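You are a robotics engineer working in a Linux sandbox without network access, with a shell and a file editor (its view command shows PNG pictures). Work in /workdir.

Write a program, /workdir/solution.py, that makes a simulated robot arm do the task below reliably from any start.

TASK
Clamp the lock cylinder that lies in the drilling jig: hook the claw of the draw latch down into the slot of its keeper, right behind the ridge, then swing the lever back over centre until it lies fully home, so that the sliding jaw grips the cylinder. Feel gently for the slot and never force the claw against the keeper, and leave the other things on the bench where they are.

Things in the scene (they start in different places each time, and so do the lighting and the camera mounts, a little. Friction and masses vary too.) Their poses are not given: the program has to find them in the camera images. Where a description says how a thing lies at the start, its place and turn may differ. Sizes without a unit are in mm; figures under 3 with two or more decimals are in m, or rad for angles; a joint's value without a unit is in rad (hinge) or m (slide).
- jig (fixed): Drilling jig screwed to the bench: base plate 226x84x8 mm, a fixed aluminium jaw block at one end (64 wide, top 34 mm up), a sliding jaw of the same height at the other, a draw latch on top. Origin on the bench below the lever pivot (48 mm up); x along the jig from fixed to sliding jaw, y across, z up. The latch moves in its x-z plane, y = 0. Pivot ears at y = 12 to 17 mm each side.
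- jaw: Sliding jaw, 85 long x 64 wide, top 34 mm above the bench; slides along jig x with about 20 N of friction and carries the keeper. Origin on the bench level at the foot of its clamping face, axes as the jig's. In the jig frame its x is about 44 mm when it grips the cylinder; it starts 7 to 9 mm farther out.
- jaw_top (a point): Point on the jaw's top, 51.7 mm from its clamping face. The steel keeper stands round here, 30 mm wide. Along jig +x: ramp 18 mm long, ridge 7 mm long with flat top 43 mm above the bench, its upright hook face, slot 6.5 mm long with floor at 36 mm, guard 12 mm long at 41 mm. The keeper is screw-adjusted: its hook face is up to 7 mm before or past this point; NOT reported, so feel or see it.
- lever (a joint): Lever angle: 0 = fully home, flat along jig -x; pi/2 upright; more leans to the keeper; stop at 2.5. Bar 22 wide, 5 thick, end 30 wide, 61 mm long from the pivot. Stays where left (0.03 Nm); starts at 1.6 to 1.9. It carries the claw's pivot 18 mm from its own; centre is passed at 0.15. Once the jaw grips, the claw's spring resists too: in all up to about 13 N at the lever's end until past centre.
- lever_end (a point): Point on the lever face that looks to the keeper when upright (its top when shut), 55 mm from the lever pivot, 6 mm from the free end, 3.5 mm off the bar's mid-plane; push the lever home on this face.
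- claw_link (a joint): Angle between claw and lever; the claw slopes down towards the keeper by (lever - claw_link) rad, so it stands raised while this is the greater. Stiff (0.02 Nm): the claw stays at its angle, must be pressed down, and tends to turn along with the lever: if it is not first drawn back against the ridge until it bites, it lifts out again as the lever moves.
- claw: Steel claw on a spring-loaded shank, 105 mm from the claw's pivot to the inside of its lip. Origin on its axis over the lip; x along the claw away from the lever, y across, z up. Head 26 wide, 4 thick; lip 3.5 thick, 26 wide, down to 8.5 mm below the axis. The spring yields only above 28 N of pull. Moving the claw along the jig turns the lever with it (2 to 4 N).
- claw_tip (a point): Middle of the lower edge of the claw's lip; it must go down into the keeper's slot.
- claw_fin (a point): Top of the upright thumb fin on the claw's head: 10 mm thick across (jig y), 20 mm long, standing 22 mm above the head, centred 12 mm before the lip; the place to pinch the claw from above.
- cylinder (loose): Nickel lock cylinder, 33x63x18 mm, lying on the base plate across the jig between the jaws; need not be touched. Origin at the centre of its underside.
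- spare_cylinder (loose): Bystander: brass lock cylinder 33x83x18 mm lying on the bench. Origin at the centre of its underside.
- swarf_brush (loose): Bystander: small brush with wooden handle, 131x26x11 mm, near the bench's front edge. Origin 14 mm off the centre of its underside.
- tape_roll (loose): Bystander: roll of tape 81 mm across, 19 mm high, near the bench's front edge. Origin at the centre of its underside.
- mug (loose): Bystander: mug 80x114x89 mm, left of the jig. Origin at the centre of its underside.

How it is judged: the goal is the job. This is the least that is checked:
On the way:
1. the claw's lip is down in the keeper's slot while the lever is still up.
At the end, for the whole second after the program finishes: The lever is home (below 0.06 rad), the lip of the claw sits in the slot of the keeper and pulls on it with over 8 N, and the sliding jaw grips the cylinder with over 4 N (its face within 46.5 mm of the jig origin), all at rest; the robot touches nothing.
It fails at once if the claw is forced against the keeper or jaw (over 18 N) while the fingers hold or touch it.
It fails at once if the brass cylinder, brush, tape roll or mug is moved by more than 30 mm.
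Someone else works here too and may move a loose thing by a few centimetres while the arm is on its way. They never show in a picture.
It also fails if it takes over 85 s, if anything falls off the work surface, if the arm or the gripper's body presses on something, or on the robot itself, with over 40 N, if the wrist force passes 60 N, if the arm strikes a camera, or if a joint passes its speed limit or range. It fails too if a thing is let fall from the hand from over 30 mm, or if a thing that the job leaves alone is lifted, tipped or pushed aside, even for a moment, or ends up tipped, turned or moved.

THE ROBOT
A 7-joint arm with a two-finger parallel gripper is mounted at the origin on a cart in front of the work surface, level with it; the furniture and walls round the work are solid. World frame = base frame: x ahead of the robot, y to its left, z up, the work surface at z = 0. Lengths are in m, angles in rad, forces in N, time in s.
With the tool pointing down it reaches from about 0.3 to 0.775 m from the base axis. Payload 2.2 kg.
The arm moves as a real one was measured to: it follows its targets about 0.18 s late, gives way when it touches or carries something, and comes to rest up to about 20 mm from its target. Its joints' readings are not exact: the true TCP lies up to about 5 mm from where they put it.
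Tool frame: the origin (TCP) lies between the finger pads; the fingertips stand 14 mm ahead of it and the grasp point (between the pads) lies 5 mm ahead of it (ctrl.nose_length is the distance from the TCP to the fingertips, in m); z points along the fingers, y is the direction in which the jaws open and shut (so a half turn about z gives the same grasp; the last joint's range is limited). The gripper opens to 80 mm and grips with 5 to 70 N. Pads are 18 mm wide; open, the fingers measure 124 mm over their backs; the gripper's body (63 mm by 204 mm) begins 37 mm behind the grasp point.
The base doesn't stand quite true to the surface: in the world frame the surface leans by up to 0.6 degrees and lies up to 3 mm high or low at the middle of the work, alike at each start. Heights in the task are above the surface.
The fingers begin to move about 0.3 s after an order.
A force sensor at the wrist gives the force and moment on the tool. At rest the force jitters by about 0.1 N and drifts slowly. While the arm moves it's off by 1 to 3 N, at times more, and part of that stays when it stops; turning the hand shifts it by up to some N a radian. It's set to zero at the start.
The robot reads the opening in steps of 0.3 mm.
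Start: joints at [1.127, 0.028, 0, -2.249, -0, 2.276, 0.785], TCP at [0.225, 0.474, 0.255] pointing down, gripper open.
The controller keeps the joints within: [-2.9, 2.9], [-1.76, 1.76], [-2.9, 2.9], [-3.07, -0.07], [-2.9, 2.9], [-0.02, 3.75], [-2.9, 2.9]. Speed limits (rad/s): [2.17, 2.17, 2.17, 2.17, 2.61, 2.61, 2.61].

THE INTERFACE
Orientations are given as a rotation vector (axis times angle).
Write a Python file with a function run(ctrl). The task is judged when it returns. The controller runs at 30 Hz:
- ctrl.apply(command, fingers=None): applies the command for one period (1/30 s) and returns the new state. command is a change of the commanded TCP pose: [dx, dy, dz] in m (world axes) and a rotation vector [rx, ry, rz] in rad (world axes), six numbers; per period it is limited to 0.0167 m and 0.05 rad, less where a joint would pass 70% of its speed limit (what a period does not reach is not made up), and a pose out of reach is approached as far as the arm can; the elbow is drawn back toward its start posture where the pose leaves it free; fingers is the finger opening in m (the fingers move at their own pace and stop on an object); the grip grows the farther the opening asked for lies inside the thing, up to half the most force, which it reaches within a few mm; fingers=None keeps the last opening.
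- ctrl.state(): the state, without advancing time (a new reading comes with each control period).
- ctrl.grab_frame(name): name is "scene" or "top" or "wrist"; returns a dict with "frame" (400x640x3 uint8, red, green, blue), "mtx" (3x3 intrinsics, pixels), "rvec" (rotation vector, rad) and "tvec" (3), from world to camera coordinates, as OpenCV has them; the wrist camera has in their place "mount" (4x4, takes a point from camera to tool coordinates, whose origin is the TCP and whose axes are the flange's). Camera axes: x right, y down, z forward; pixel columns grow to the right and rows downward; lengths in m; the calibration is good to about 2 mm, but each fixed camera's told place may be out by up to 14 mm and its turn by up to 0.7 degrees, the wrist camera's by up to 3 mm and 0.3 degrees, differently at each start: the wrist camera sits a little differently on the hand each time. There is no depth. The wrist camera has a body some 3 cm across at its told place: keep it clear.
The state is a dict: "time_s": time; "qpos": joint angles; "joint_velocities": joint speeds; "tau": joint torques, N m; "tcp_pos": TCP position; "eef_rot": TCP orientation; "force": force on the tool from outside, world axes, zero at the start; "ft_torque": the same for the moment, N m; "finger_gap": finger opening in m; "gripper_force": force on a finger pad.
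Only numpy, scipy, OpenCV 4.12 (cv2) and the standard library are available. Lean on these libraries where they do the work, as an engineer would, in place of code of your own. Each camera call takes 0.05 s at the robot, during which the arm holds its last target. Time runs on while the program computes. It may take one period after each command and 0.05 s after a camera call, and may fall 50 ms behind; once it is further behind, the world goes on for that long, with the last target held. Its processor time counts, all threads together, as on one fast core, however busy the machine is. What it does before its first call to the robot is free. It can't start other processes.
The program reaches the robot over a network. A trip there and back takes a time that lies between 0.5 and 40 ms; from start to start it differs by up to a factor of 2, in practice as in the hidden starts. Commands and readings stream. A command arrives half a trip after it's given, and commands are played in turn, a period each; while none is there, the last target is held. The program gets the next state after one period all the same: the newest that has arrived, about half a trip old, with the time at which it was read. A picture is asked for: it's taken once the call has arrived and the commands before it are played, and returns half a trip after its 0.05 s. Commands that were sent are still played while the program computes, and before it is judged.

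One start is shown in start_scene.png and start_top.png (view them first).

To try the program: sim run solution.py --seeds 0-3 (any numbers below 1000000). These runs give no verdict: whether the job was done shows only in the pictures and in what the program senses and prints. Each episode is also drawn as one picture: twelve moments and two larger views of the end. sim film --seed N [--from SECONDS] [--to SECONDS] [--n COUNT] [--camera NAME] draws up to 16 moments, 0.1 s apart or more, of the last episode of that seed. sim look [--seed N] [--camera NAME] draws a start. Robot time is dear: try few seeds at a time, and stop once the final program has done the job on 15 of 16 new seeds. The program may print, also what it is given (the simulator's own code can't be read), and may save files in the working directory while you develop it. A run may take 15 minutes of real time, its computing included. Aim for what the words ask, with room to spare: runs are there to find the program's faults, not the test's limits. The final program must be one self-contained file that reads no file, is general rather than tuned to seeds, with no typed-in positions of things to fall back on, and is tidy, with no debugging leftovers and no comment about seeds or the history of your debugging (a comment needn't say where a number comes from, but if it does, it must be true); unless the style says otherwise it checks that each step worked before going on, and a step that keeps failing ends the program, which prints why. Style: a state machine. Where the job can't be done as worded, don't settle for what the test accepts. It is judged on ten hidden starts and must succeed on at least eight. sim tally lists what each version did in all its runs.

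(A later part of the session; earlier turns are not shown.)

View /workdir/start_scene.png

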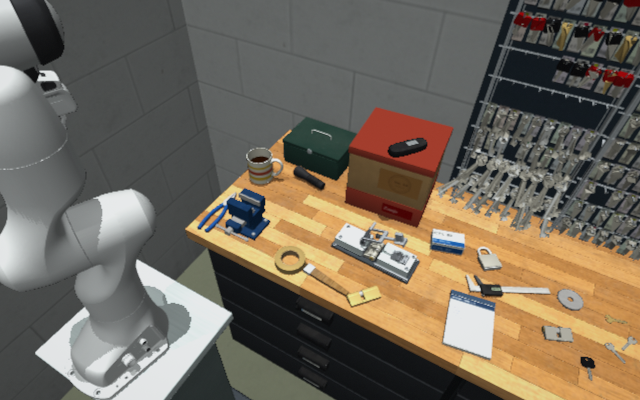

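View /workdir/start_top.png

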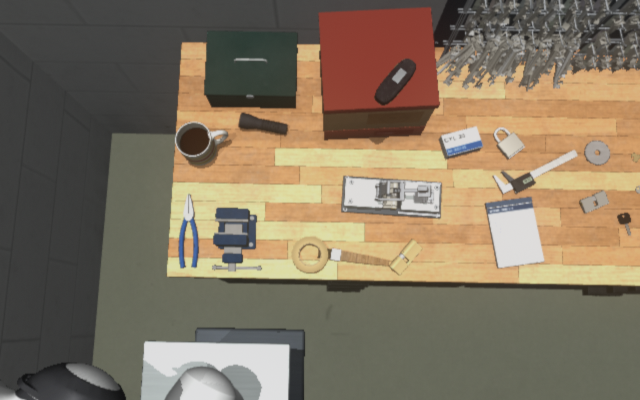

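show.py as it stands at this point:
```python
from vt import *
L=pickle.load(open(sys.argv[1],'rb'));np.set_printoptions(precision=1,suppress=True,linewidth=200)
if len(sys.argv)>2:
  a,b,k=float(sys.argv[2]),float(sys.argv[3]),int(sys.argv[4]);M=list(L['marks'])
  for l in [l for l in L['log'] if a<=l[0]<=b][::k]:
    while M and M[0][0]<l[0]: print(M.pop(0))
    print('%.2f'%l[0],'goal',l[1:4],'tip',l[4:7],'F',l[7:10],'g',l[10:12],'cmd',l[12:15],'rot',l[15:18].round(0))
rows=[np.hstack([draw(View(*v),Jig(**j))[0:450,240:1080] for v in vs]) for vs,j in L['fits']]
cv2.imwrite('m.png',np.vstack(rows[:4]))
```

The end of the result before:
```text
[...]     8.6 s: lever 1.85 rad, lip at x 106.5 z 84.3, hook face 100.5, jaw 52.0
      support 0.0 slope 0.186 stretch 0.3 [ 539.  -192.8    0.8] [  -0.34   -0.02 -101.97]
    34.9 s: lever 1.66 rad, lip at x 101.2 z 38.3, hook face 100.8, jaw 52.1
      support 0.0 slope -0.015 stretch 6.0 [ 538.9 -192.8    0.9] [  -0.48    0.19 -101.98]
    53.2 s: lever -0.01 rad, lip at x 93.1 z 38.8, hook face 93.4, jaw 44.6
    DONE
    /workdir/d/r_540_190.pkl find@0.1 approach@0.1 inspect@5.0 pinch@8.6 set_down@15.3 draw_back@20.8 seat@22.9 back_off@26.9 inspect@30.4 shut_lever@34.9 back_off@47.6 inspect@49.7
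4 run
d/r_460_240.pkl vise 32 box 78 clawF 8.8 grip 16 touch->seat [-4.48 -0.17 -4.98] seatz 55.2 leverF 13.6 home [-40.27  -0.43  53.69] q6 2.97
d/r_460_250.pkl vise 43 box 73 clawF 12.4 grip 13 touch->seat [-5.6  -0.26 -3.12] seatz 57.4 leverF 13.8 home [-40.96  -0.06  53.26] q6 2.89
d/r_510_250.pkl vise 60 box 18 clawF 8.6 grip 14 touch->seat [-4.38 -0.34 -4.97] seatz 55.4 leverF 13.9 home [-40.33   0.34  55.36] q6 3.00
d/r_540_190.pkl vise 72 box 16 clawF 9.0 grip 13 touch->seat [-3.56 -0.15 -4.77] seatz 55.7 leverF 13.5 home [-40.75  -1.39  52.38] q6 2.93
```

```bash
cd /workdir && cat solution.py && awk 'length>100' solution.py | wc -l
```

```bash
cd /workdir && python3 show.py d/r_460_250.pkl 19 34 5; sim tally
```

```text
"""Clamp the lock cylinder in the drilling jig by hooking and shutting its draw latch.

The top camera finds the jig roughly. The wrist camera then measures it by its screws and
fits a model of the latch. The fin is pinched lengthwise, which keeps the long gripper body
over the jig and away from what stands behind it; the slot is felt for with light forces,
and the lever is pushed home with the shut fingers. The camera checks each stage.

Lengths are in mm and in the jig frame, except where the world or the robot is named (m).
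"""
import itertools
from collections import Counter, deque
from dataclasses import dataclass

import cv2
import numpy as np
from scipy.optimize import least_squares, minimize
from scipy.spatial.transform import Rotation

MM = 1e-3
DT = 1 / 30
TIME_LIMIT = 78.0        # no step is begun later than this (s)

# The jig and its latch.
PLATE_HALF = (113.0, 42.0)
PLATE_CENTRE_X = 30.0
PIVOT = np.array([0.0, 0.0, 48.0])
CRANK = np.array([18.0, 0.0, 2.2])   # the claw's pivot, along the lever and toward its underside
CLAW_LENGTH = 105.0
LIP_DEPTH = 8.5
FIN_X = -10.0            # the fin's middle, from the inside of the lip
SLOT_FLOOR, GUARD_TOP, RIDGE_TOP = 36.0, 41.0, 43.0
JAW_START, JAW_GRIPS = 52.0, 46.5
JAW_TO_HOOK = 51.7
LEVER_STOP, LEVER_HOME = 2.5, 0.06
LEVER_LOW = 0.7          # below this, drawing the claw has little purchase on the lever
PAST_HOME = -0.05        # the push aims this far beyond the lever's seat

# Screw heads: two each on the fixed jaw, the sliding jaw and the keeper's guard.
# x is from the jig's origin, the jaw's face and the hook face respectively.
SCREWS = np.array([[-62, 22, 36.5], [-62, -22, 36.5], [78, 22, 36.5], [78, -22, 36.5],
                   [12.5, 9, 43], [12.5, -9, 43]])
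FIXED_JAW, SLIDING_JAW, GUARD = (0, 1), (2, 3), (4, 5)

# Boxes (x from, x to, half width, z from, z to). x runs along the part, from the lever's
# pivot, the claw's pivot and the inside of the lip respectively.
LEVER_BOXES = [(22, 49, 10.5, -2.3, 2.3), (50, 60.5, 14.5, -2.7, 2.7)]
YOKE_BOXES = [(44, 52, 21.3, -3.5, 4)]
HEAD_BOXES = [(-19.5, -0.5, 4.6, 2, 23.3), (-22, 3.3, 12.6, -1.6, 1.6), (0, 3.3, 13, -8.3, -2)]

# The hand.
OPEN, AROUND_FIN, ON_FIN, SHUT = 0.080, 0.040, 0.0197, 0.0
PINCH_HEIGHT = 10.0      # fingertips above the claw's axis
PINCH_PITCH = 0.05       # pitch beyond the claw's own, to lift the gripper body off the lever
# The hand leans toward the robot to keep clear of things at the back of the bench. For the
# pinch it leans less at short reach (m), where it would line up with the forearm.
PINCH_REACH, PINCH_LEAN = (0.46, 0.54), (0.0, 0.3)
VIEW_LEAN = 0.3
PUSH_LEAN = 0.2
PUSH_PITCH = 0.2         # lifts the end of the gripper body that overhangs the bench
FINGER_HEEL = (-12.0, 0.0, 0.0)   # the shut fingers' outer corner, from their tips
PUSH_POINT = (52.0, 0.0, -3.5)    # where that corner bears, along and off the lever
SAFE_HEIGHT = 128.0      # fingertips clear the upright lever

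# Camera place and the hand's pitch for each picture.
FIRST_VIEW = ((120, -35, 290), 0.3)
SIDE_VIEW = ((45, -45, 240), 0.1)
KEEPER_VIEW = ((135, -35, 235), 0.3)

# Forces (N) on the held claw.
TOUCH_FORCE, SLIDE_FORCE, SEAT_FORCE = 1.5, 2.2, 5.0    # downward
SLACK_FORCE, BITE_FORCE = 2.0, 9.0                      # back toward the lever
CLAW_FORCE_LIMIT = 14.0
# Forces (N) on the lever.
IDLE_FORCE, HOME_FORCE, LEVER_FORCE_LIMIT = 2.0, 12.0, 30.0


class StepFailed(Exception):
    """A step did not have its effect, and may be tried again."""


class GiveUp(Exception):
    """The job cannot be finished."""


# ---------------------------------------------------------------- geometry

def transform(rot, pos):
    matrix = np.eye(4)
    matrix[:3, :3], matrix[:3, 3] = rot.as_matrix(), pos
    return matrix


def nudge(six):
    """The rigid transform of a shift and a rotation vector."""
    return transform(Rotation.from_rotvec(six[3:]), six[:3])


def carry(matrix, points):
    return points @ matrix[:3, :3].T + matrix[:3, 3]


def pitched(points, angle):
    """Points turned about y by each of the angles (positive dips +x)."""
    x, y, z = np.moveaxis(np.asarray(points, float), -1, 0)
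    c, s = np.cos(angle), np.sin(angle)
    return np.stack(np.broadcast_arrays(c * x + s * z, y, c * z - s * x), -1)


def on_lever(points, lever):
    return PIVOT + pitched(points, lever + np.pi)


def on_yoke(points, lever, slope):
    return on_lever(CRANK, lever) + pitched(points, slope)


def on_head(points, lever, slope, stretch=0.0):
    return on_yoke(points, lever, slope) + pitched([1, 0, 0], slope) * (
        CLAW_LENGTH + np.asarray(stretch)[..., None])


def lip_edge(lever, slope, stretch=0.0):
    """The lower inside edge of the claw's lip."""
    return on_head([0, 0, -LIP_DEPTH], lever, slope, stretch)


def latch_angles(x, z):
    """Lever angle and claw slope that bring the lip's edge closest to (x, z)."""
    return least_squares(lambda a: lip_edge(*a)[[0, 2]] - (x, z), [1.7, 0.0],
                         bounds=([0.5, -1.2], [LEVER_STOP - 0.15, 0.6])).x


@dataclass
class Jig:
    """What is known of the jig: its pose in the world (mm) and the state of its parts."""
    pose: np.ndarray
    jaw: float = JAW_START
    hook: float = JAW_START + JAW_TO_HOOK
    lever: float = np.nan
    slope: float = np.nan
    stretch: float = 0.0

    @property
    def rot(self):
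        return Rotation.from_matrix(self.pose[:3, :3])

    @property
    def far_side(self):
        """The sign of jig y that points away from the robot."""
        return np.sign(self.pose[0, 1])

    @property
    def lip(self):
        return lip_edge(self.lever, self.slope, self.stretch)

    def hooked(self, below):
        """Whether the lip is at the hook face, with its edge below this height."""
        return abs(self.lip[0] - self.hook) < 3.0 and self.lip[2] < below

    def to_world(self, point):
        return carry(self.pose, np.asarray(point, float)) * MM

    def from_world(self, point):
        return carry(np.linalg.inv(self.pose), point / MM)

    def hand(self, lean, pitch):
        """World orientation of a hand that opens along the jig, camera on the far side."""
        side = self.far_side
        down = Rotation.from_matrix([[0, side, 0], [side, 0, 0], [0, 0, -1]])
        return self.rot * Rotation.from_euler("xy", [side * lean, pitch]) * down

    def __str__(self):
        return (f"lever {self.lever:.2f} rad, lip at x {self.lip[0]:.1f} z {self.lip[2]:.1f}, "
                f"hook face {self.hook:.1f}, jaw {self.jaw:.1f}")


# ---------------------------------------------------------------- vision

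@dataclass
class View:
    """A picture and the transform (mm) from some frame to its camera."""
    image: np.ndarray
    mtx: np.ndarray
    to_camera: np.ndarray

    def within(self, pose):
        """The same view, for points given in the frame that has this pose."""
        return View(self.image, self.mtx, self.to_camera @ pose)

    def project(self, points):
        q = carry(self.to_camera, points) @ self.mtx.T
        return q[..., :2] / q[..., 2:]

    def sample(self, points, image=None):
        """Image values at a two-dimensional array of points."""
        return cv2.remap(self.image if image is None else image,
                         self.project(points).astype(np.float32), None, cv2.INTER_LINEAR)

    def log_grey(self):
        return np.log(self.image.astype(np.float32).mean(2) + 10)


def grid(xs, ys, zs):
    """A plane of points; one of the three arguments is a single number."""
    return np.stack(np.meshgrid(xs, ys, zs, indexing="ij"), -1).squeeze()


def find_jig(shot):
    """The jig as the top camera shows it: a light grey rectangle on the coloured bench."""
    view = View(shot["frame"], shot["mtx"],
                transform(Rotation.from_rotvec(shot["rvec"]), shot["tvec"] / MM))
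    step = 3.0
    reachable = grid(np.arange(250, 800, step), np.arange(-750, 750, step), 25.0)
    flat = view.sample(reachable).astype(np.float32)
    saturation = np.ptp(flat, axis=2) / (flat.max(2) + 1)
    grey = np.clip((0.24 - saturation) / 0.12, 0, 1) * np.clip(flat.max(2) / 120, 0, 1)
    span = np.arange(-47, 48) * step
    offsets = grid(span, span, 0.0)
    found = []
    for yaw in np.radians(np.arange(0, 180, 3)):
        local = abs(offsets @ Rotation.from_euler("z", yaw).as_matrix())[..., :2]
        plate = (local < PLATE_HALF).all(2)
        rim = (local < np.add(PLATE_HALF, 15)).all(2) & ~plate
        kernel = (plate / plate.sum() - rim / rim.sum()).astype(np.float32)
        match = cv2.filter2D(grey, -1, kernel, borderType=cv2.BORDER_REPLICATE)
        _, score, _, (col, row) = cv2.minMaxLoc(match)
        found.append((score, yaw, row, col))
    score, yaw, row, col = max(found)
    if score < 0.55:
        raise StepFailed("the top camera does not show the jig")

    centre = reachable[row, col] * (1, 1, 0)
    turns = [Rotation.from_euler("z", yaw + half) for half in (0, np.pi)]
    poses = [transform(turn, centre - turn.apply([PLATE_CENTRE_X, 0, 0])) for turn in turns]
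    bare_top = grid(np.arange(-58, -28, 2.0), np.arange(-20, 21, 2.0), 34.0)

    def clutter(pose):
        """Low where the fixed jaw's bare top is, high where the claw and keeper are."""
        return np.median(abs(cv2.Laplacian(view.within(pose).sample(bare_top).mean(2), -1)))

    return Jig(min(poses, key=clutter))


def camera_mount(shot):
    """The wrist camera's mount (mm), corrected so that the open fingers appear centred."""
    mount = shot["mount"].copy()
    mount[:3, 3] /= MM
    view = View(shot["frame"], shot["mtx"], np.linalg.inv(mount))
    ys = np.arange(43, 56, 0.1)
    pad_backs = []
    for side in (1, -1):
        profile = view.sample(grid(9.0, side * ys, np.arange(-1, 5, 0.5)), view.log_grey()).mean(1)
        pad_backs.append(side * ys[np.argmax(profile[6:] - profile[:-6]) + 3])
    mount[1, 3] -= np.clip(np.mean(pad_backs), -3, 3)
    return mount


def screw_points(jaw, hook):
    return SCREWS + np.outer(np.repeat([0, jaw, hook], 2), [1, 0, 0])


def screw_response(view, points, step):
    """How much darker each point of a plane is than all of a ring around it."""
    flat = view.sample(points, view.log_grey())
    ring = np.zeros((2 * round(2.6 / step) + 1,) * 2, np.uint8)
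    cv2.circle(ring, (len(ring) // 2,) * 2, len(ring) // 2, 1)
    depth = cv2.erode(flat, ring, borderValue=0) - cv2.GaussianBlur(flat, None, 0.6 / step)
    return cv2.GaussianBlur(np.maximum(depth, 0), None, 0.5 / step)


def align_to_screws(view, jig):
    """Shift and turn the rough pose until the jaws' four screws fall on dark spots."""
    step = 0.5
    xs, ys = np.arange(-115, 180, step), np.arange(-75, 75, step)
    response = screw_response(view.within(jig.pose), grid(xs, ys, SCREWS[0, 2]), step)
    response = cv2.dilate(np.minimum(response / 0.03, 1), np.ones((15, 7), np.uint8))
    response = cv2.GaussianBlur(response, None, 2.0)
    reach = round(40 / step)
    found = []
    for yaw in np.radians(np.arange(-6, 6.1, 0.5)):
        corners = Rotation.from_euler("z", yaw).apply(screw_points(jig.jaw, jig.hook)[:4])
        cells = np.round((corners[:, :2] - (xs[0], ys[0])) / step).astype(int)
        match = sum(cv2.getRectSubPix(response, (2 * reach + 1,) * 2, (float(j), float(i)))
                    for i, j in cells)
        _, score, _, (j, i) = cv2.minMaxLoc(match)
        found.append((score, yaw, (i - reach) * step, (j - reach) * step))
    score, yaw, dx, dy = max(found)
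    if score < 1.5:
        raise StepFailed("the wrist camera does not show the jig's screws")
    jig.pose = jig.pose @ nudge([dx, dy, 0, 0, 0, yaw])


def spot_screws(views, jig):
    """Per view, the pixel places of the screws that it shows, by index."""
    step = 0.25
    views = [view.within(jig.pose) for view in views]
    points = screw_points(jig.jaw, jig.hook)
    spots = [{} for _ in views]
    for pair, reach in ((FIXED_JAW, 10), (SLIDING_JAW, 16), (GUARD, 17)):
        window = grid(np.arange(-reach, reach, step), np.arange(-9, 9, step), 0.0)
        maps = {(k, index): screw_response(view, points[index] + window, step)
                for k, view in enumerate(views) for index in pair}
        votes = sum(cv2.dilate(np.minimum(m, 0.06), np.ones((11, 11), np.uint8))
                    for m in maps.values())
        near = cv2.dilate((votes == votes.max()).astype(np.uint8), np.ones((13, 13), np.uint8))
        clearest = max(m[near > 0].max() for m in maps.values())
        for (k, index), response in maps.items():
            _, peak, _, (j, i) = cv2.minMaxLoc(response, near)
            if peak > max(0.015, clearest / 4):
                weight = np.maximum(response - peak / 2, 0)
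                weight *= np.linalg.norm(window - window[i, j], axis=2) < 2
                offset = np.tensordot(weight, window) / weight.sum()
                spots[k][index] = views[k].project(points[index] + offset)
    return spots


def fit_jig(views, jig, needed=(FIXED_JAW, SLIDING_JAW, GUARD)):
    """Fit the jig's pose, jaw and hook face to the screws; return the views in the jig frame.

    Each view may shift a little, since the arm's readings are not exact.
    """
    spots = spot_screws(views, jig)
    seen = {index for found in spots for index in found}
    if len(seen) <= len(needed) or any(seen.isdisjoint(pair) for pair in needed):
        raise StepFailed(f"only {len(seen)} of the jig's six screws are visible")
    tilt = jig.pose[2, :2]
    # Until the latch is handled the jaw is where it starts, which fixes the pictures' scale.
    jaw, jaw_doubt = (JAW_START, 0.6) if np.isnan(jig.lever) else (jig.jaw, 30.0)

    def corrected(p):
        return [View(v.image, v.mtx, nudge(shift) @ v.to_camera @ jig.pose @ nudge(p[:6]))
                for v, shift in zip(views, p[8:].reshape(-1, 6))]

    def pixel_errors(p):
        points = screw_points(*p[6:8])
        return np.concatenate([view.project(points[index]) - pixel
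                               for view, found in zip(corrected(p), spots)
                               for index, pixel in found.items()])

    def residuals(p):
        level = np.array([tilt[1] + p[3], p[4] - tilt[0]]) / 0.008
        height = (jig.pose[2, 3] + p[2]) / 5.0
        shifts = p[8:].reshape(-1, 6) / np.repeat([0.7, 0.003], 3)
        travel = (p[6:8] - (jaw, jig.hook)) / (jaw_doubt, 30.0)
        return np.r_[pixel_errors(p) / 0.3, level, height, travel, shifts.ravel()]

    start = np.r_[np.zeros(6), jig.jaw, jig.hook, np.zeros(6 * len(views))]
    p = least_squares(residuals, start, loss="soft_l1", x_scale="jac", max_nfev=25).x
    p = least_squares(residuals, p, loss="cauchy", x_scale="jac", max_nfev=10).x
    if np.percentile(abs(pixel_errors(p)), 80) > 1.0:
        raise StepFailed("the spots in the pictures do not fit the jig's screws")
    in_jig = corrected(p)
    jig.pose, jig.jaw, jig.hook = jig.pose @ nudge(p[:6]), p[6], p[7]
    return in_jig


def box_edges(boxes, spacing=4.0):
< truncated lines 358-457 >
...("wrist"))
        self.state = ctrl.state()
        self.nose = np.array([0, 0, ctrl.nose_length])
        self.sent = (self.tip, self.rot)
        self.trail = deque([self.sent] * self.LAG, self.LAG)
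        self.trim = np.zeros(6)
        self.forces = deque([self.state["force"]], 10)
        self.force_zero = np.zeros(3)

    @property
    def rot(self):
        return Rotation.from_rotvec(self.state["eef_rot"])

    @property
    def tip(self):
        return self.state["tcp_pos"] + self.rot.apply(self.nose)

    @property
    def goal(self):
        return self.trail[-1]

    @property
    def force(self):
        return np.mean(list(self.forces)[-3:], axis=0) - self.force_zero

    def zero_force(self):
        self.force_zero = np.mean(self.forces, axis=0)

    def error(self, pose):
        return np.r_[pose[0] - self.tip, (pose[1] * self.rot.inv()).as_rotvec()]

    def step(self, tip, rot, fingers=None, give=0.0, hold_place=True):
        """One period toward a pose, the command also drifting at the velocity `give`.

        The feedback fades in fast moves, where the error is lag rather than friction.
        """
        error = np.clip(self.error(self.trail[0]), -self.MAX_ERROR, self.MAX_ERROR)
        speed = np.linalg.norm(tip - self.trail[0][0]) / (self.LAG * DT)
        error /= 1 + (speed / 0.06) ** 2
        error[:3] *= hold_place
        self.trail.append((tip, rot))
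        self.trim += self.INTEGRAL_GAIN * error * DT
        self.trim[:3] += give * DT
        offset = self.trim + self.GAIN * error
        tip, rot = tip + offset[:3], Rotation.from_rotvec(offset[3:]) * rot
        shift = (tip - rot.apply(self.nose)) - (self.sent[0] - self.sent[1].apply(self.nose))
        turn = (rot * self.sent[1].inv()).as_rotvec()
        self.sent = (tip, rot)
        self.state = self.ctrl.apply(np.r_[shift, turn], fingers)
        self.forces.append(self.state["force"])

    def stay(self):
        """Take the present place as the goal, without a jump in the command."""
        self.trim[:3] = self.sent[0] - self.tip
        self.trail.extend([(self.tip, self.goal[1])] * self.LAG)

    def follow(self, path, seconds, fingers=None, until=None):
        """Run smoothly along path(0..1); return whether `until` cut the run short."""
        for u in ease(seconds):
            self.step(*path(u), fingers)
            if until and until():
                return True
        return False

    def move(self, tip, rot=None, speed=0.1, fingers=None, until=None, bulge=0.0):
        """Go straight to a pose, or by an arc that bulges out so far at its middle."""
        start, start_rot = self.goal
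        turn = np.zeros(3) if rot is None else (rot * start_rot.inv()).as_rotvec()
        seconds = 0.4 + max(np.linalg.norm(tip - start) / speed, np.linalg.norm(turn) / 0.45)
        return self.follow(lambda u: (start + u * (tip - start) + 4 * u * (1 - u) * bulge,
                                      Rotation.from_rotvec(u * turn) * start_rot),
                           seconds, fingers, until)

    def hold(self, seconds, fingers=None, until=None):
        pose = self.goal
        return self.follow(lambda _: pose, seconds, fingers, until)

    def settle(self, tolerance=0.0015):
        """Wait until the hand rests at its goal."""
        recent = deque(maxlen=6)

        def at_rest():
            recent.append(self.error(self.goal)[:3])
            return (len(recent) == recent.maxlen and np.ptp(recent, axis=0).max() < 0.0007
                    and np.linalg.norm(recent[-1]) < tolerance)

        if not self.hold(2.0, until=at_rest) and np.linalg.norm(recent[-1]) > 4 * tolerance:
            raise StepFailed("the arm does not reach its goal")

    def snap(self):
        """A wrist picture for points in the world, taken with the command held still."""
        for _ in range(6):
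            before = self.ctrl.apply(np.zeros(6))
        shot = self.ctrl.grab_frame("wrist")
        self.state = self.ctrl.state()
        rot = Rotation.from_rotvec([before["eef_rot"], self.state["eef_rot"]]).mean()
        tool = transform(rot, (before["tcp_pos"] + self.state["tcp_pos"]) / 2 / MM)
        return View(shot["frame"], shot["mtx"], np.linalg.inv(tool @ self.mount))


# ---------------------------------------------------------------- the job

class Job:
    """The state machine. Each state does one step, checks it and returns the next state."""

    MAX_TRIES = 3

    def __init__(self, ctrl):
        self.ctrl = ctrl
        self.arm = Arm(ctrl)
        self.jig = None
        self.poor_looks = 0       # each one shifts the viewpoints
        self.overreach = 3.5      # how far past the hook face the lip is set down

    def run(self):
        state, failures, visits = self.find, Counter(), Counter()
        while state:
            name = state.__name__
            visits[name] += 1
            looking = state in (self.find, self.approach, self.inspect)
            if (failures[name] if looking else visits[name] - 1) >= self.MAX_TRIES:
                raise GiveUp(f"the step '{name}' keeps failing")
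            if self.arm.state["time_s"] > TIME_LIMIT:
                raise GiveUp(f"no time is left for the step '{name}'")
            try:
                state = state()
            except StepFailed as failure:
                print(f"{name}: {failure}")
                failures[name] += 1
                if looking:
                    self.poor_looks += 1
                else:
                    self.back_off()
                    state = self.inspect

    # ---- helpers

    @property
    def tip(self):
        return self.jig.from_world(self.arm.tip)

    @property
    def force(self):
        return self.jig.rot.inv().apply(self.arm.force)

    def view_pose(self, view):
        (x, y, z), pitch = view
        rot = self.jig.hand(VIEW_LEAN, pitch)
        shift = 12.0 * self.poor_looks
        camera = self.jig.to_world([x + shift, (y + shift / 2) * self.jig.far_side, z])
        return camera + rot.apply(self.arm.nose - self.arm.mount[:3, 3] * MM), rot

    def look_from(self, view):
        self.arm.move(*self.view_pose(view), speed=0.12, fingers=OPEN)
        self.arm.settle(0.005)
        return self.arm.snap()

    def pinch_pose(self, lever, slope, above=0.0):
        """The hand's pose on the fin, or backed off from there along the fingers."""
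        reach = self.jig.to_world([CLAW_LENGTH + FIN_X, 0, 0])[0]
        rot = self.jig.hand(np.interp(reach, PINCH_REACH, PINCH_LEAN), slope + PINCH_PITCH)
        tip = self.jig.to_world(on_head([FIN_X, 0, PINCH_HEIGHT], lever, slope))
        return tip - rot.apply([0, 0, above * MM]), rot

    def pressing_over(self, limit):
        return lambda: np.linalg.norm(self.arm.force) > limit

    def rest_watch(self, seconds, play):
        """A test, to be asked each period, that the fingertips have kept still for so long."""
        recent = deque(maxlen=round(seconds / DT))

        def at_rest():
            recent.append(self.tip)
            return len(recent) == recent.maxlen and np.ptp(recent, axis=0).max() < play

        return at_rest

    def back_off(self):
        """Take the load off, let go of the fin if it is held, and rise clear of the latch.

        A little of the load is kept, so that the claw is never nudged off the hook face.
        """
        arm = self.arm
        loaded = self.pressing_over(4.0)
        if loaded():
            self.press(SLACK_FORCE, TOUCH_FORCE, lambda: not loaded(), 2.5, limit=np.inf)
        if ON_FIN / 2 < arm.state["finger_gap"] < AROUND_FIN - 0.005:
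            arm.hold(0.8, AROUND_FIN)
        arm.stay()
        tip, rot = arm.goal
        arm.move(tip - rot.apply([0, 0, max(35.0, SAFE_HEIGHT - self.tip[2]) * MM]), speed=0.08)

    def press(self, back, down, done, seconds, limit=CLAW_FORCE_LIMIT):
        """Comply so as to bear back and down with these forces; return whether `done` came."""
        arm = self.arm
        for _ in range(round(seconds / DT)):
            force = self.force
            if np.linalg.norm(force) > limit:
                raise StepFailed("too much force on the claw")
            give = np.clip(arm.COMPLIANCE * (force - (back, 0, down)), -0.02, 0.04)
            if force[2] < down / 2:       # draw back only while pressing down
                give[0] = max(give[0], min(arm.COMPLIANCE * force[0], 0))
            arm.step(*arm.goal, give=self.jig.rot.apply(give), hold_place=False)
            arm.stay()
            if done():
                return True
        return False

    def draw_until_bite(self):
        """Draw the claw back, lightly pressed down, until it holds firm near the hook face."""
        seated = on_head([FIN_X, 0, PINCH_HEIGHT], *latch_angles(self.jig.hook, SLOT_FLOOR))
        at_rest = self.rest_watch(0.35, 0.5)

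        def overshot():
            return self.tip[0] < seated[0] - 8

        def bites():
            back, _, down = self.force
            return at_rest() and back > BITE_FORCE - 1.3 and down > SLIDE_FORCE / 2

        if not self.press(BITE_FORCE, SLIDE_FORCE, lambda: bites() or overshot(), 7.0):
            raise StepFailed("the lip did not come to rest against the hook face")
        if overshot():
            self.overreach += 3.0
            raise StepFailed("the lip missed the slot")

    # ---- states

    def find(self):
        self.jig = find_jig(self.ctrl.grab_frame("top"))
        return self.approach

    def approach(self):
        tip, rot = self.view_pose(FIRST_VIEW)
        far = np.linalg.norm(tip - self.arm.tip)
        self.arm.move(tip, rot, speed=0.22, bulge=far * np.array([0.1, 0, 0.05]))
        self.arm.settle(0.005)
        view = self.arm.snap()
        align_to_screws(view, self.jig)
        fit_jig([view], self.jig, needed=(FIXED_JAW, SLIDING_JAW))
        return self.inspect

    def inspect(self):
        jig = self.jig
        nearest_first = sorted((SIDE_VIEW, KEEPER_VIEW),
                               key=lambda v: np.linalg.norm(self.view_pose(v)[0] - self.arm.tip))
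        views = [self.look_from(view) for view in nearest_first]
        fit_latch(fit_jig(views, jig), jig)
        print(f"{self.arm.state['time_s']:.1f} s: {jig}")
        if jig.lever < LEVER_HOME and jig.hooked(below=RIDGE_TOP - 1.0):
            if jig.jaw > JAW_GRIPS:
                raise GiveUp("the lever is home but the jaw has not closed")
            return None
        if jig.hooked(below=GUARD_TOP - 0.5):
            return self.shut_lever
        if jig.lever < LEVER_LOW:
            raise GiveUp("the lever is down but the claw is not in the slot")
        return self.pinch

    def pinch(self):
        arm, jig = self.arm, self.jig
        arm.move(*self.pinch_pose(jig.lever, jig.slope, above=38), fingers=AROUND_FIN)
        arm.settle()
        arm.zero_force()
        on_fin = self.pinch_pose(jig.lever, jig.slope)
        if arm.move(*on_fin, speed=0.025, until=self.pressing_over(7)):
            raise StepFailed("the fingers met something on the way to the fin")
        arm.settle()
        arm.hold(1.0, ON_FIN)
        if arm.state["gripper_force"] < 2 or arm.state["finger_gap"] > ON_FIN + 0.004:
            raise StepFailed("the fin is not between the fingers")
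        return self.set_down

    def set_down(self):
        """Bring the lip over the guard, just past the slot, and lower it until it touches."""
        arm, jig = self.arm, self.jig
        x = jig.hook + self.overreach
        start, over = np.array([jig.lever, jig.slope]), latch_angles(x, GUARD_TOP + 10)
        if arm.follow(lambda u: self.pinch_pose(*(start + u * (over - start))),
                      1.5 + 3.2 * abs(over[1] - start[1]), until=self.pressing_over(12)):
            raise StepFailed("the claw met something on the way to the keeper")
        arm.settle(0.0025)
        under = latch_angles(x, SLOT_FLOOR - 6)
        if not arm.follow(lambda u: self.pinch_pose(*(over + u * (under - over))), 4.0,
                          until=lambda: self.force[2] > TOUCH_FORCE):
            raise StepFailed("the lip did not touch the keeper")
        return self.draw_back

    def draw_back(self):
        """Slide the lip back until it drops into the slot and meets the hook face."""
        self.draw_until_bite()
        return self.seat

    def seat(self):
        """Slacken so that the lip slides to the slot's floor, then make it bite again."""
        x = self.tip[0]
        at_rest = self.rest_watch(0.6, 0.25)
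        self.press(SLACK_FORCE, SEAT_FORCE, lambda: at_rest() and self.force[0] < SLACK_FORCE + 0.7
                   and self.force[2] > SEAT_FORCE - 0.6, 3.5)
        self.draw_until_bite()
        if self.tip[0] < x - 1.5:     # it had only been stuck on the guard
            return self.seat
        self.back_off()
        return self.inspect

    def shut_lever(self):
        """Roll the shut fingers along the arc of the lever's end, and press it home."""
        arm, jig = self.arm, self.jig
        rot = jig.hand(PUSH_LEAN, PUSH_PITCH)

        def on_arc(lever):
            return on_lever(PUSH_POINT, lever) - pitched(FINGER_HEEL, PUSH_PITCH)

        entry = on_arc(jig.lever) + pitched([0, 0, 14], min(jig.lever, np.pi / 2))
        arm.move(jig.to_world([entry[0], 0, SAFE_HEIGHT]), rot, fingers=SHUT)
        arm.hold(1.5, until=lambda: arm.state["finger_gap"] < 0.002)
        arm.settle(0.003)
        arm.zero_force()
        if arm.move(jig.to_world(entry), speed=0.04, until=self.pressing_over(8)):
            raise StepFailed("the fingers met something on the way to the lever")
        arm.settle(0.002)
        arm.move(jig.to_world(on_arc(jig.lever)), speed=0.025)
        sweep = jig.lever + (PAST_HOME - jig.lever) * ease(2.0 + 2.6 * jig.lever)
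        for lever in np.r_[sweep, np.full(45, PAST_HOME)]:
            force, tip = self.force, self.tip
            if force[2] > HOME_FORCE and tip[2] < PIVOT[2] + 14:
                self.back_off()
                return self.inspect
            if np.linalg.norm(force) > LEVER_FORCE_LIMIT:
                raise StepFailed("the lever resists too much")
            heel = tip + pitched(FINGER_HEEL, PUSH_PITCH) - PIVOT
            reached = np.arctan2(heel[2], -heel[0])
            turning = pitched([0, 0, 1], reached)
            if LEVER_LOW + 0.3 < reached < jig.lever - 0.4 and turning @ force < IDLE_FORCE:
                raise StepFailed("the lever turns without drawing the jaw")
            # The fingers hardly slide on the lever, so yield to all force that does not turn it.
            give = arm.COMPLIANCE * (force - turning * (turning @ force))
            arm.step(jig.to_world(on_arc(lever)), rot, give=jig.rot.apply(give))
        raise StepFailed("the lever's stop was not felt")


def run(ctrl):
    try:
        Job(ctrl).run()
    except GiveUp as reason:
        print(f"stopped: {reason}")
    else:
        print("done: the lever is home and the jaw grips the cylinder")
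0
```

```text
(0.0583, 'find')
(0.0583, 'approach')
(5.2, 'inspect')
(9.4417, 'pinch')
(16.975, 'set_down')
19.01 goal [96.3  0.  93.9] tip [92.7  0.1 96.9] F [-5.1  0.6 -6.8] g [20.  16.8] cmd [113.8   6.3 106.1] rot [49.  5.  1.]
19.18 goal [98.2  0.  89.7] tip [94.7  0.1 93.2] F [-5.6  1.3 -6.9] g [20.  17.5] cmd [116.5   6.3 102. ] rot [48.  1.  1.]
19.34 goal [99.8  0.  85.7] tip [96.6  0.  89. ] F [-5.9  0.5 -7.2] g [20.  17.6] cmd [118.8   6.3  98.2] rot [46. -3.  0.]
19.51 goal [101.2   0.   81.9] tip [98.3 -0.  84.9] F [-6.7  1.1 -7.3] g [20.  17.8] cmd [120.7   6.3  94.9] rot [42. -5.  0.]
19.68 goal [102.3   0.   78.5] tip [99.7 -0.  81.2] F [-7.   0.7 -7.1] g [20.  18.2] cmd [122.5   6.4  91.8] rot [37. -6. -0.]
19.84 goal [103.1   0.   75.5] tip [100.8  -0.1  77.7] F [-7.6  0.6 -7.1] g [20.  18.4] cmd [124.    6.4  89.1] rot [32. -7. -1.]
20.01 goal [103.7   0.   73.1] tip [101.8  -0.1  74.7] F [-8.2  0.3 -7. ] g [20.  18.6] cmd [125.3   6.4  87.1] rot [25. -8. -1.]
20.18 goal [104.2   0.   71.2] tip [102.5  -0.1  72.1] F [-8.6  0.2 -6.6] g [20.  24.1] cmd [126.3   6.5  85.8] rot [17. -8. -1.]
20.34 goal [104.4   0.   70.2] tip [103.7  -0.1  72.5] F [-8.7  0.1 -7.1] g [20.3 25.7] cmd [126.2   6.5  83.2] rot [ 9. -6. -2.]
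20.51 goal [104.5   0.   69.9] tip [104.2   0.   70.3] F [-8.2 -0.2 -5.4] g [20.3 23.4] cmd [126.3   6.5  82.9] rot [ 3. -4. -1.]
20.68 goal [104.5   0.   69.9] tip [104.4   0.1  69.7] F [-8.2 -0.6 -5.4] g [20.3 23.8] cmd [126.2   6.4  83.5] rot [-3. -4. -1.]
20.84 goal [104.5   0.   69.8] tip [104.4   0.2  69.8] F [-7.9 -0.8 -5.8] g [20.3 24. ] cmd [126.3   6.2  83.4] rot [-3. -3. -1.]
21.01 goal [104.5   0.   69.6] tip [104.4   0.2  69.8] F [-7.9 -0.7 -5.9] g [20.3 24.1] cmd [126.4   6.1  83.2] rot [-1. -3. -1.]
21.18 goal [104.6   0.   69.2] tip [104.4   0.2  69.8] F [-7.9 -0.7 -6. ] g [20.3 24.4] cmd [126.5   6.   82.6] rot [ 2. -2. -1.]
21.34 goal [104.7   0.   68.6] tip [104.4   0.1  69.6] F [-7.8 -0.5 -5.9] g [20.3 24.5] cmd [126.7   6.   81.7] rot [ 5. -1. -1.]
21.51 goal [104.8   0.   67.9] tip [104.5   0.1  69.1] F [-7.8 -0.3 -5.8] g [20.3 24.4] cmd [126.9   6.   80.7] rot [ 7. -0. -0.]
21.68 goal [104.9   0.   67.1] tip [104.7   0.   68.3] F [-7.5 -0.3 -5.6] g [20.3 24.3] cmd [127.    6.   79.8] rot [ 9. -1. -0.]
21.84 goal [105.    0.   66.2] tip [104.7  -0.   67.6] F [-7.9 -0.4 -5.5] g [20.3 24.4] cmd [127.3   6.   78.6] rot [10. -2. -0.]
22.01 goal [105.1   0.   65.2] tip [104.8  -0.1  66.7] F [-8.1 -0.3 -5.1] g [20.3 24.2] cmd [127.5   6.1  77.3] rot [11. -3. -0.]
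22.18 goal [105.3   0.   64.1] tip [104.9  -0.1  65.7] F [-8.5 -0.2 -5.4] g [20.3 24.1] cmd [127.7   6.1  76. ] rot [12. -3. -1.]
22.34 goal [105.4   0.   63. ] tip [105.   -0.1  64.6] F [-8.8 -0.2 -5. ] g [20.3 24.1] cmd [128.    6.2  74.7] rot [12. -3. -1.]
22.51 goal [105.5   0.   61.9] tip [105.1  -0.1  63.4] F [-8.6 -0.3 -4.5] g [20.3 24. ] cmd [128.3   6.3  73.3] rot [12. -3. -1.]
22.68 goal [105.6   0.   60.7] tip [105.1  -0.1  62.3] F [-8.8 -0.3 -4.5] g [20.3 23.9] cmd [128.7   6.3  71.9] rot [12. -4. -1.]
22.84 goal [105.7   0.   59.5] tip [105.1  -0.1  61.3] F [-9.2 -0.4 -3.5] g [20.3 24.7] cmd [129.    6.4  70.5] rot [11. -4. -1.]
23.01 goal [105.8   0.   58.3] tip [105.1  -0.1  61.3] F [-9.9 -0.9 -3. ] g [20.3 26.6] cmd [129.4   6.5  67.9] rot [12. -4. -1.]
23.18 goal [105.8   0.   57.2] tip [105.2  -0.2  61.2] F [-10.6  -1.4  -1.5] g [20.3 28.6] cmd [129.8   6.6  64.8] rot [13. -3. -2.]
23.34 goal [105.9   0.   56.1] tip [105.2  -0.2  61.1] F [-11.1  -2.    0.4] g [20.3 30.7] cmd [130.2   6.7  61.3] rot [13. -3. -2.]
(23.475, 'draw_back')
23.51 goal [105.9   0.   55.2] tip [104.9  -0.1  60.6] F [-10.5  -2.2   2.3] g [20.6 35.2] cmd [129.3   6.3  61.7] rot [ 9. -2. -2.]
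23.68 goal [104.9  -0.2  60.6] tip [104.9  -0.2  60.6] F [-10.9  -2.1   1.3] g [20.6 35.6] cmd [126.    4.7  62.1] rot [-2. -0. -2.]
23.84 goal [104.8  -0.1  60.6] tip [104.8  -0.1  60.6] F [-9.9 -2.4  1.2] g [20.6 35.7] cmd [122.7   3.2  61.5] rot [-2.  0. -2.]
24.01 goal [104.8  -0.1  60.6] tip [104.8  -0.1  60.6] F [-9.3 -2.7  1.3] g [20.6 35.7] cmd [119.3   1.6  60.9] rot [-2.  0. -2.]
24.18 goal [104.7  -0.2  60.5] tip [104.7  -0.2  60.5] F [-8.  -2.3  2.2] g [20.6 35.8] cmd [116.   -0.2  60.5] rot [-3.  0. -2.]
24.34 goal [104.6  -0.2  60.5] tip [104.6  -0.2  60.5] F [-6.8 -1.8  3. ] g [20.6 35.8] cmd [112.7  -1.6  60.7] rot [-3.  0. -1.]
24.51 goal [104.5  -0.2  60.4] tip [104.5  -0.2  60.4] F [-5.8 -1.7  3.9] g [20.6 35.9] cmd [109.3  -2.8  61.5] rot [-3.  0. -1.]
24.68 goal [104.4  -0.3  60.4] tip [104.4  -0.3  60.4] F [-4.5 -1.1  3.1] g [20.6 35.7] cmd [106.   -3.8  62.5] rot [0. 3. 0.]
24.84 goal [104.3  -0.3  60.4] tip [104.3  -0.3  60.4] F [-2.8  0.   2.1] g [20.6 35.6] cmd [102.7  -4.2  62.8] rot [4. 6. 1.]
25.01 goal [104.2  -0.3  60.4] tip [104.2  -0.3  60.4] F [-1.4  0.6  1.8] g [20.6 35.5] cmd [99.3 -4.  62.6] rot [6. 8. 2.]
25.18 goal [104.1  -0.3  60.4] tip [104.1  -0.3  60.4] F [-0.1  0.5  1.7] g [20.6 35.5] cmd [96.  -3.6 62.3] rot [7. 9. 2.]
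25.34 goal [104.   -0.3  60.4] tip [104.   -0.3  60.4] F [1.2 0.5 1.6] g [20.6 35.4] cmd [92.7 -3.2 62. ] rot [8. 9. 2.]
25.51 goal [104.   -0.3  60.4] tip [103.9  -0.3  60.4] F [2.5 0.5 1.5] g [20.6 35.4] cmd [89.3 -2.8 61.5] rot [ 9. 10.  2.]
25.68 goal [103.7  -0.3  60.4] tip [103.5  -0.3  60.4] F [3. 0. 2.] g [20.6 35.3] cmd [86.  -2.6 61.1] rot [ 9. 10.  1.]
25.84 goal [102.6  -0.3  60.4] tip [102.3  -0.3  60.4] F [4.6 0.1 1.6] g [20.6 34.7] cmd [82.7 -2.5 60.9] rot [ 9. 10. -0.]
26.01 goal [99.1 -0.7 58.9] tip [99.2 -0.6 59. ] F [6.3 0.3 0.8] g [20.3 28.9] cmd [82.1 -2.  59.4] rot [ 5.  8. -1.]
26.18 goal [99.2 -0.6 59. ] tip [99.2 -0.6 59. ] F [6.4 0.4 0.8] g [20.3 29.2] cmd [81.8 -1.8 58.5] rot [ 5.  8. -1.]
26.34 goal [99.2 -0.6 59. ] tip [99.2 -0.6 59. ] F [6.5 0.4 0.9] g [20.3 29.2] cmd [81.8 -1.6 57.6] rot [ 5.  8. -1.]
26.51 goal [99.2 -0.7 59. ] tip [99.2 -0.7 59. ] F [6.5 0.4 0.8] g [20.3 29.2] cmd [81.8 -1.4 56.7] rot [ 5.  8. -1.]
26.68 goal [99.2 -0.7 59. ] tip [99.2 -0.7 59. ] F [6.4 0.5 0.9] g [20.3 29.2] cmd [81.8 -1.1 55.8] rot [ 5.  8. -1.]
26.84 goal [99.2 -0.6 59. ] tip [99.2 -0.6 59. ] F [6.6 0.4 0.9] g [20.3 29.2] cmd [81.8 -0.8 54.9] rot [ 5.  8. -1.]
27.01 goal [99.1 -0.6 59. ] tip [99.1 -0.6 59. ] F [6.7 0.4 0.9] g [20.3 29.2] cmd [81.8 -0.5 54.1] rot [ 5.  8. -1.]
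27.18 goal [99.1 -0.6 59. ] tip [99.1 -0.7 59. ] F [6.7 0.3 1.1] g [20.3 29.2] cmd [81.8 -0.3 53.2] rot [ 5.  8. -1.]
27.34 goal [99.1 -0.6 58.9] tip [99.1 -0.6 58.9] F [7.  0.3 1.6] g [20.3 29.3] cmd [80.3 -0.1 52.5] rot [ 5.  8. -1.]
27.51 goal [99.1 -0.6 58.9] tip [99.  -0.6 58.9] F [ 7.6 -0.1  1.8] g [20.3 29.3] cmd [79.1  0.  52.2] rot [ 5.  8. -1.]
(27.575, 'seat')
27.68 goal [99.  -0.6 58.9] tip [99.  -0.6 58.9] F [ 8.  -0.2  2.5] g [20.3 29.3] cmd [81.1 -0.  50.9] rot [ 5.  8. -1.]
27.84 goal [99.1 -0.7 58.8] tip [99.1 -0.7 58.8] F [7.  0.2 3. ] g [20.3 29.1] cmd [84.9 -0.  49.4] rot [ 5.  8. -1.]
28.01 goal [99.2 -0.8 58.8] tip [99.2 -0.8 58.8] F [5.8 1.  4.1] g [20.3 29. ] cmd [87.9  0.3 48.4] rot [ 5.  7. -1.]
28.18 goal [99.2 -0.8 58.7] tip [99.2 -0.8 58.7] F [5.1 1.3 4.7] g [20.3 28.8] cmd [90.2  1.1 47.9] rot [ 5.  7. -1.]
28.34 goal [99.3 -0.8 58.5] tip [99.3 -0.7 58.4] F [4.3 1.1 4.5] g [20.3 28.4] cmd [92.1  1.8 47.8] rot [ 4.  6. -1.]
28.51 goal [99.4 -0.7 58.2] tip [99.4 -0.7 58.1] F [3.7 0.6 5.2] g [20.3 28.4] cmd [93.4  2.4 47.7] rot [-0.  4. -2.]
28.68 goal [99.6 -0.6 57.6] tip [99.6 -0.6 57.5] F [3.  0.2 5.3] g [20.3 27.9] cmd [94.3  2.6 47.8] rot [-3.  2. -2.]
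28.84 goal [99.6 -0.5 57.3] tip [99.6 -0.5 57.3] F [2.6 0.1 5.1] g [20.3 27.7] cmd [94.8  2.7 48. ] rot [-4.  1. -2.]
29.01 goal [99.7 -0.5 57.3] tip [99.7 -0.5 57.3] F [ 2.6 -0.1  4.9] g [20.3 27.7] cmd [95.2  2.7 48. ] rot [-4.  1. -2.]
29.18 goal [99.7 -0.5 57.3] tip [99.7 -0.5 57.3] F [2.3 0.1 4.9] g [20.3 27.7] cmd [95.5  2.7 47.9] rot [-4.  1. -2.]
29.34 goal [99.7 -0.5 57.3] tip [99.7 -0.5 57.3] F [ 2.2 -0.1  5. ] g [20.3 27.7] cmd [93.6  2.7 49. ] rot [-4.  1. -2.]
29.51 goal [99.6 -0.5 57.3] tip [99.6 -0.5 57.3] F [ 3.2 -0.5  5.2] g [20.3 27.8] cmd [90.3  2.6 50.9] rot [-4.  1. -2.]
29.68 goal [99.5 -0.5 57.3] tip [99.5 -0.5 57.3] F [ 4.4 -0.6  4.8] g [20.3 27.6] cmd [87.   2.1 53. ] rot [-3.  1. -2.]
29.84 goal [99.4 -0.4 57.2] tip [99.4 -0.4 57.2] F [ 5.6 -0.6  5.1] g [20.3 27.8] cmd [84.2  1.8 54.7] rot [-3.  0. -3.]
30.01 goal [99.4 -0.4 57.3] tip [99.4 -0.4 57.3] F [ 6.3 -0.8  4.4] g [20.3 27.7] cmd [82.2  1.4 56.5] rot [-3. -0. -2.]
30.18 goal [99.4 -0.3 57.3] tip [99.4 -0.3 57.3] F [ 6.8 -1.2  3.3] g [20.3 27.7] cmd [80.6  0.7 57.6] rot [-2. -1. -1.]
30.34 goal [99.3 -0.3 57.4] tip [99.4 -0.3 57.4] F [ 7.3 -1.4  2.8] g [20.3 27.7] cmd [79.3 -0.2 58.1] rot [-2. -1. -1.]
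30.51 goal [99.3 -0.3 57.4] tip [99.3 -0.3 57.4] F [ 7.5 -1.5  2.5] g [20.3 27.6] cmd [78.3 -1.2 58.4] rot [-2. -1. -1.]
(30.6417, 'back_off')
30.68 goal [99.3 -0.3 57.4] tip [99.3 -0.3 57.4] F [ 7.8 -1.2  2.2] g [20.3 27.7] cmd [78.2 -2.1 58.7] rot [-2. -1. -1.]
30.84 goal [99.4 -0.4 57.4] tip [99.4 -0.4 57.4] F [ 7.5 -0.5  1.9] g [20.3 27.6] cmd [82.2 -2.7 59. ] rot [-2. -1. -1.]
31.01 goal [99.5 -0.4 57.4] tip [99.5 -0.5 57.4] F [6.1 0.1 2. ] g [20.3 27.4] cmd [85.5 -2.9 59.2] rot [-1. -1. -1.]
31.18 goal [99.5 -0.5 57.4] tip [99.5 -0.5 57.4] F [5.1 0.5 1.9] g [20.3 27.4] cmd [87.9 -2.7 59.5] rot [-1. -1. -1.]
31.34 goal [99.6 -0.5 57.4] tip [99.6 -0.5 57.4] F [4.6 0.7 1.8] g [20.3 27.3] cmd [89.9 -2.3 59.8] rot [-1. -1. -1.]
31.51 goal [99.6 -0.5 57.4] tip [99.6 -0.5 57.4] F [4.1 0.9 1.8] g [20.3 27.2] cmd [91.4 -1.7 59.9] rot [-1. -1. -1.]
31.68 goal [99.6 -0.5 57.4] tip [99.6 -0.5 57.4] F [3.5 1.1 1.8] g [20.3 27.2] cmd [92.7 -1.1 60.1] rot [-1. -1. -1.]
31.84 goal [99.6 -0.6 57.4] tip [99.6 -0.6 57.4] F [3.3 1.2 1.7] g [20.3 27.2] cmd [93.5 -0.4 60.3] rot [-1. -1. -1.]
32.01 goal [99.6 -0.6 57.4] tip [99.7 -0.5 57.5] F [3.3 1.1 1.5] g [20.3 27.2] cmd [93.4 -0.5 60.2] rot [-1. -1. -1.]
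32.17 goal [99.6 -0.6 57.4] tip [99.5 -0.7 57.4] F [1.6 0.7 0.4] g [22.5  0. ] cmd [93.4 -0.4 60.2] rot [-2. -2. -1.]
32.34 goal [99.6 -0.6 57.4] tip [96.6 -0.2 57.1] F [-0.6 -0.   0.5] g [37.3  0. ] cmd [96.3 -0.5 60.6] rot [-6. -5. -6.]
32.51 goal [99.6 -0.6 57.4] tip [96.2  0.  57.1] F [-0.5  0.3 -0.1] g [40.  0.] cmd [98.7 -1.2 60.8] rot [-6. -5. -7.]
32.67 goal [97.  -0.5 57.6] tip [97.4 -0.8 57. ] F [-0.4  0.4  0.1] g [40.  0.] cmd [99.1 -0.9 61.5] rot [-5. -6. -5.]
32.84 goal [98.3 -0.5 62.9] tip [98.  -1.2 57. ] F [-0.6  0.2 -0.2] g [40.  0.] cmd [99.6 -0.3 67. ] rot [-5. -7. -4.]
33.01 goal [100.6  -0.5  72.6] tip [98.4 -0.8 58.2] F [-0.6 -0.  -0.4] g [40.  0.] cmd [102.3  -0.3  78.8] rot [-3. -5. -4.]
33.17 goal [103.5  -0.5  85. ] tip [99.8 -0.4 66.2] F [-0.8 -0.1  0. ] g [40.  0.] cmd [105.5  -0.5  92.8] rot [-1. -4. -4.]
33.34 goal [106.6  -0.5  98.2] tip [102.7  -0.3  81. ] F [-1.2 -0.3  0.2] g [40.  0.] cmd [108.8  -0.6 106.3] rot [-1. -4. -4.]
33.51 goal [109.6  -0.5 110.5] tip [106.2  -0.2  96.6] F [-0.9  0.1 -0.2] g [40.  0.] cmd [111.8  -0.6 118.4] rot [-0. -2. -3.]
33.67 goal [111.9  -0.5 120.2] tip [109.2  -0.5 109.5] F [-0.9 -0.3 -0.2] g [40.  0.] cmd [114.2  -0.6 128.3] rot [-1. -1. -2.]
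33.84 goal [113.1  -0.5 125.6] tip [111.6  -0.5 119.6] F [-0.8 -0.   0.7] g [40.  0.] cmd [115.6  -0.6 133.9] rot [-1. -1. -1.]
versions 1-5: 8 runs
version 6, dbg.py: 1 runs, on seeds 4; peak wrist force 34 N, highest fall 0 mm, largest shift of a thing to be left alone 0 mm
version 7, dbg.py: 1 runs, on seeds 4; peak wrist force 33 N, highest fall 0 mm, largest shift of a thing to be left alone 0 mm
version 8, dbg.py: 4 runs, on seeds 0-3; peak wrist force 14 N, highest fall 0 mm, largest shift of a thing to be left alone 0 mm
version 9, dbg.py: 5 runs, on seeds 5,7,10,15-16; peak wrist force 14 N, highest fall 0 mm, largest shift of a thing to be left alone 0 mm
version 10, dbg.py: 6 runs, on seeds 7,16,22,24,27-28; peak wrist force 14 N, highest fall 0 mm, largest shift of a thing to be left alone 0 mm
version 11, solution.py: 8 runs, on seeds 1000-1007; peak wrist force 14 N, highest fall 0 mm, largest shift of a thing to be left alone 0 mm
version 12, dbg2.py: 2 runs, on seeds 1001,1003; peak wrist force 1 N, highest fall 0 mm, largest shift of a thing to be left alone 0 mm
version 13, dbg.py: 2 runs, on seeds 261,1001; peak wrist force 15 N, highest fall 0 mm, largest shift of a thing to be left alone 0 mm
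version 14, solution.py: 8 runs, on seeds 2000-2007; peak wrist force 14 N, highest fall 0 mm, largest shift of a thing to be left alone 0 mm
version 15, dbg3.py: 1 runs, on seeds 2000; peak wrist force 1 N, highest fall 0 mm, largest shift of a thing to be left alone 0 mm
version 16, dbg.py: 1 runs, on seeds 2000; peak wrist force 14 N, highest fall 0 mm, largest shift of a thing to be left alone 0 mm
version 17, dbg.py: 4 runs, on seeds 4,7,22,2000; peak wrist force 14 N, highest fall 0 mm, largest shift of a thing to be left alone 0 mm
The program as it stands hasn't run.
```

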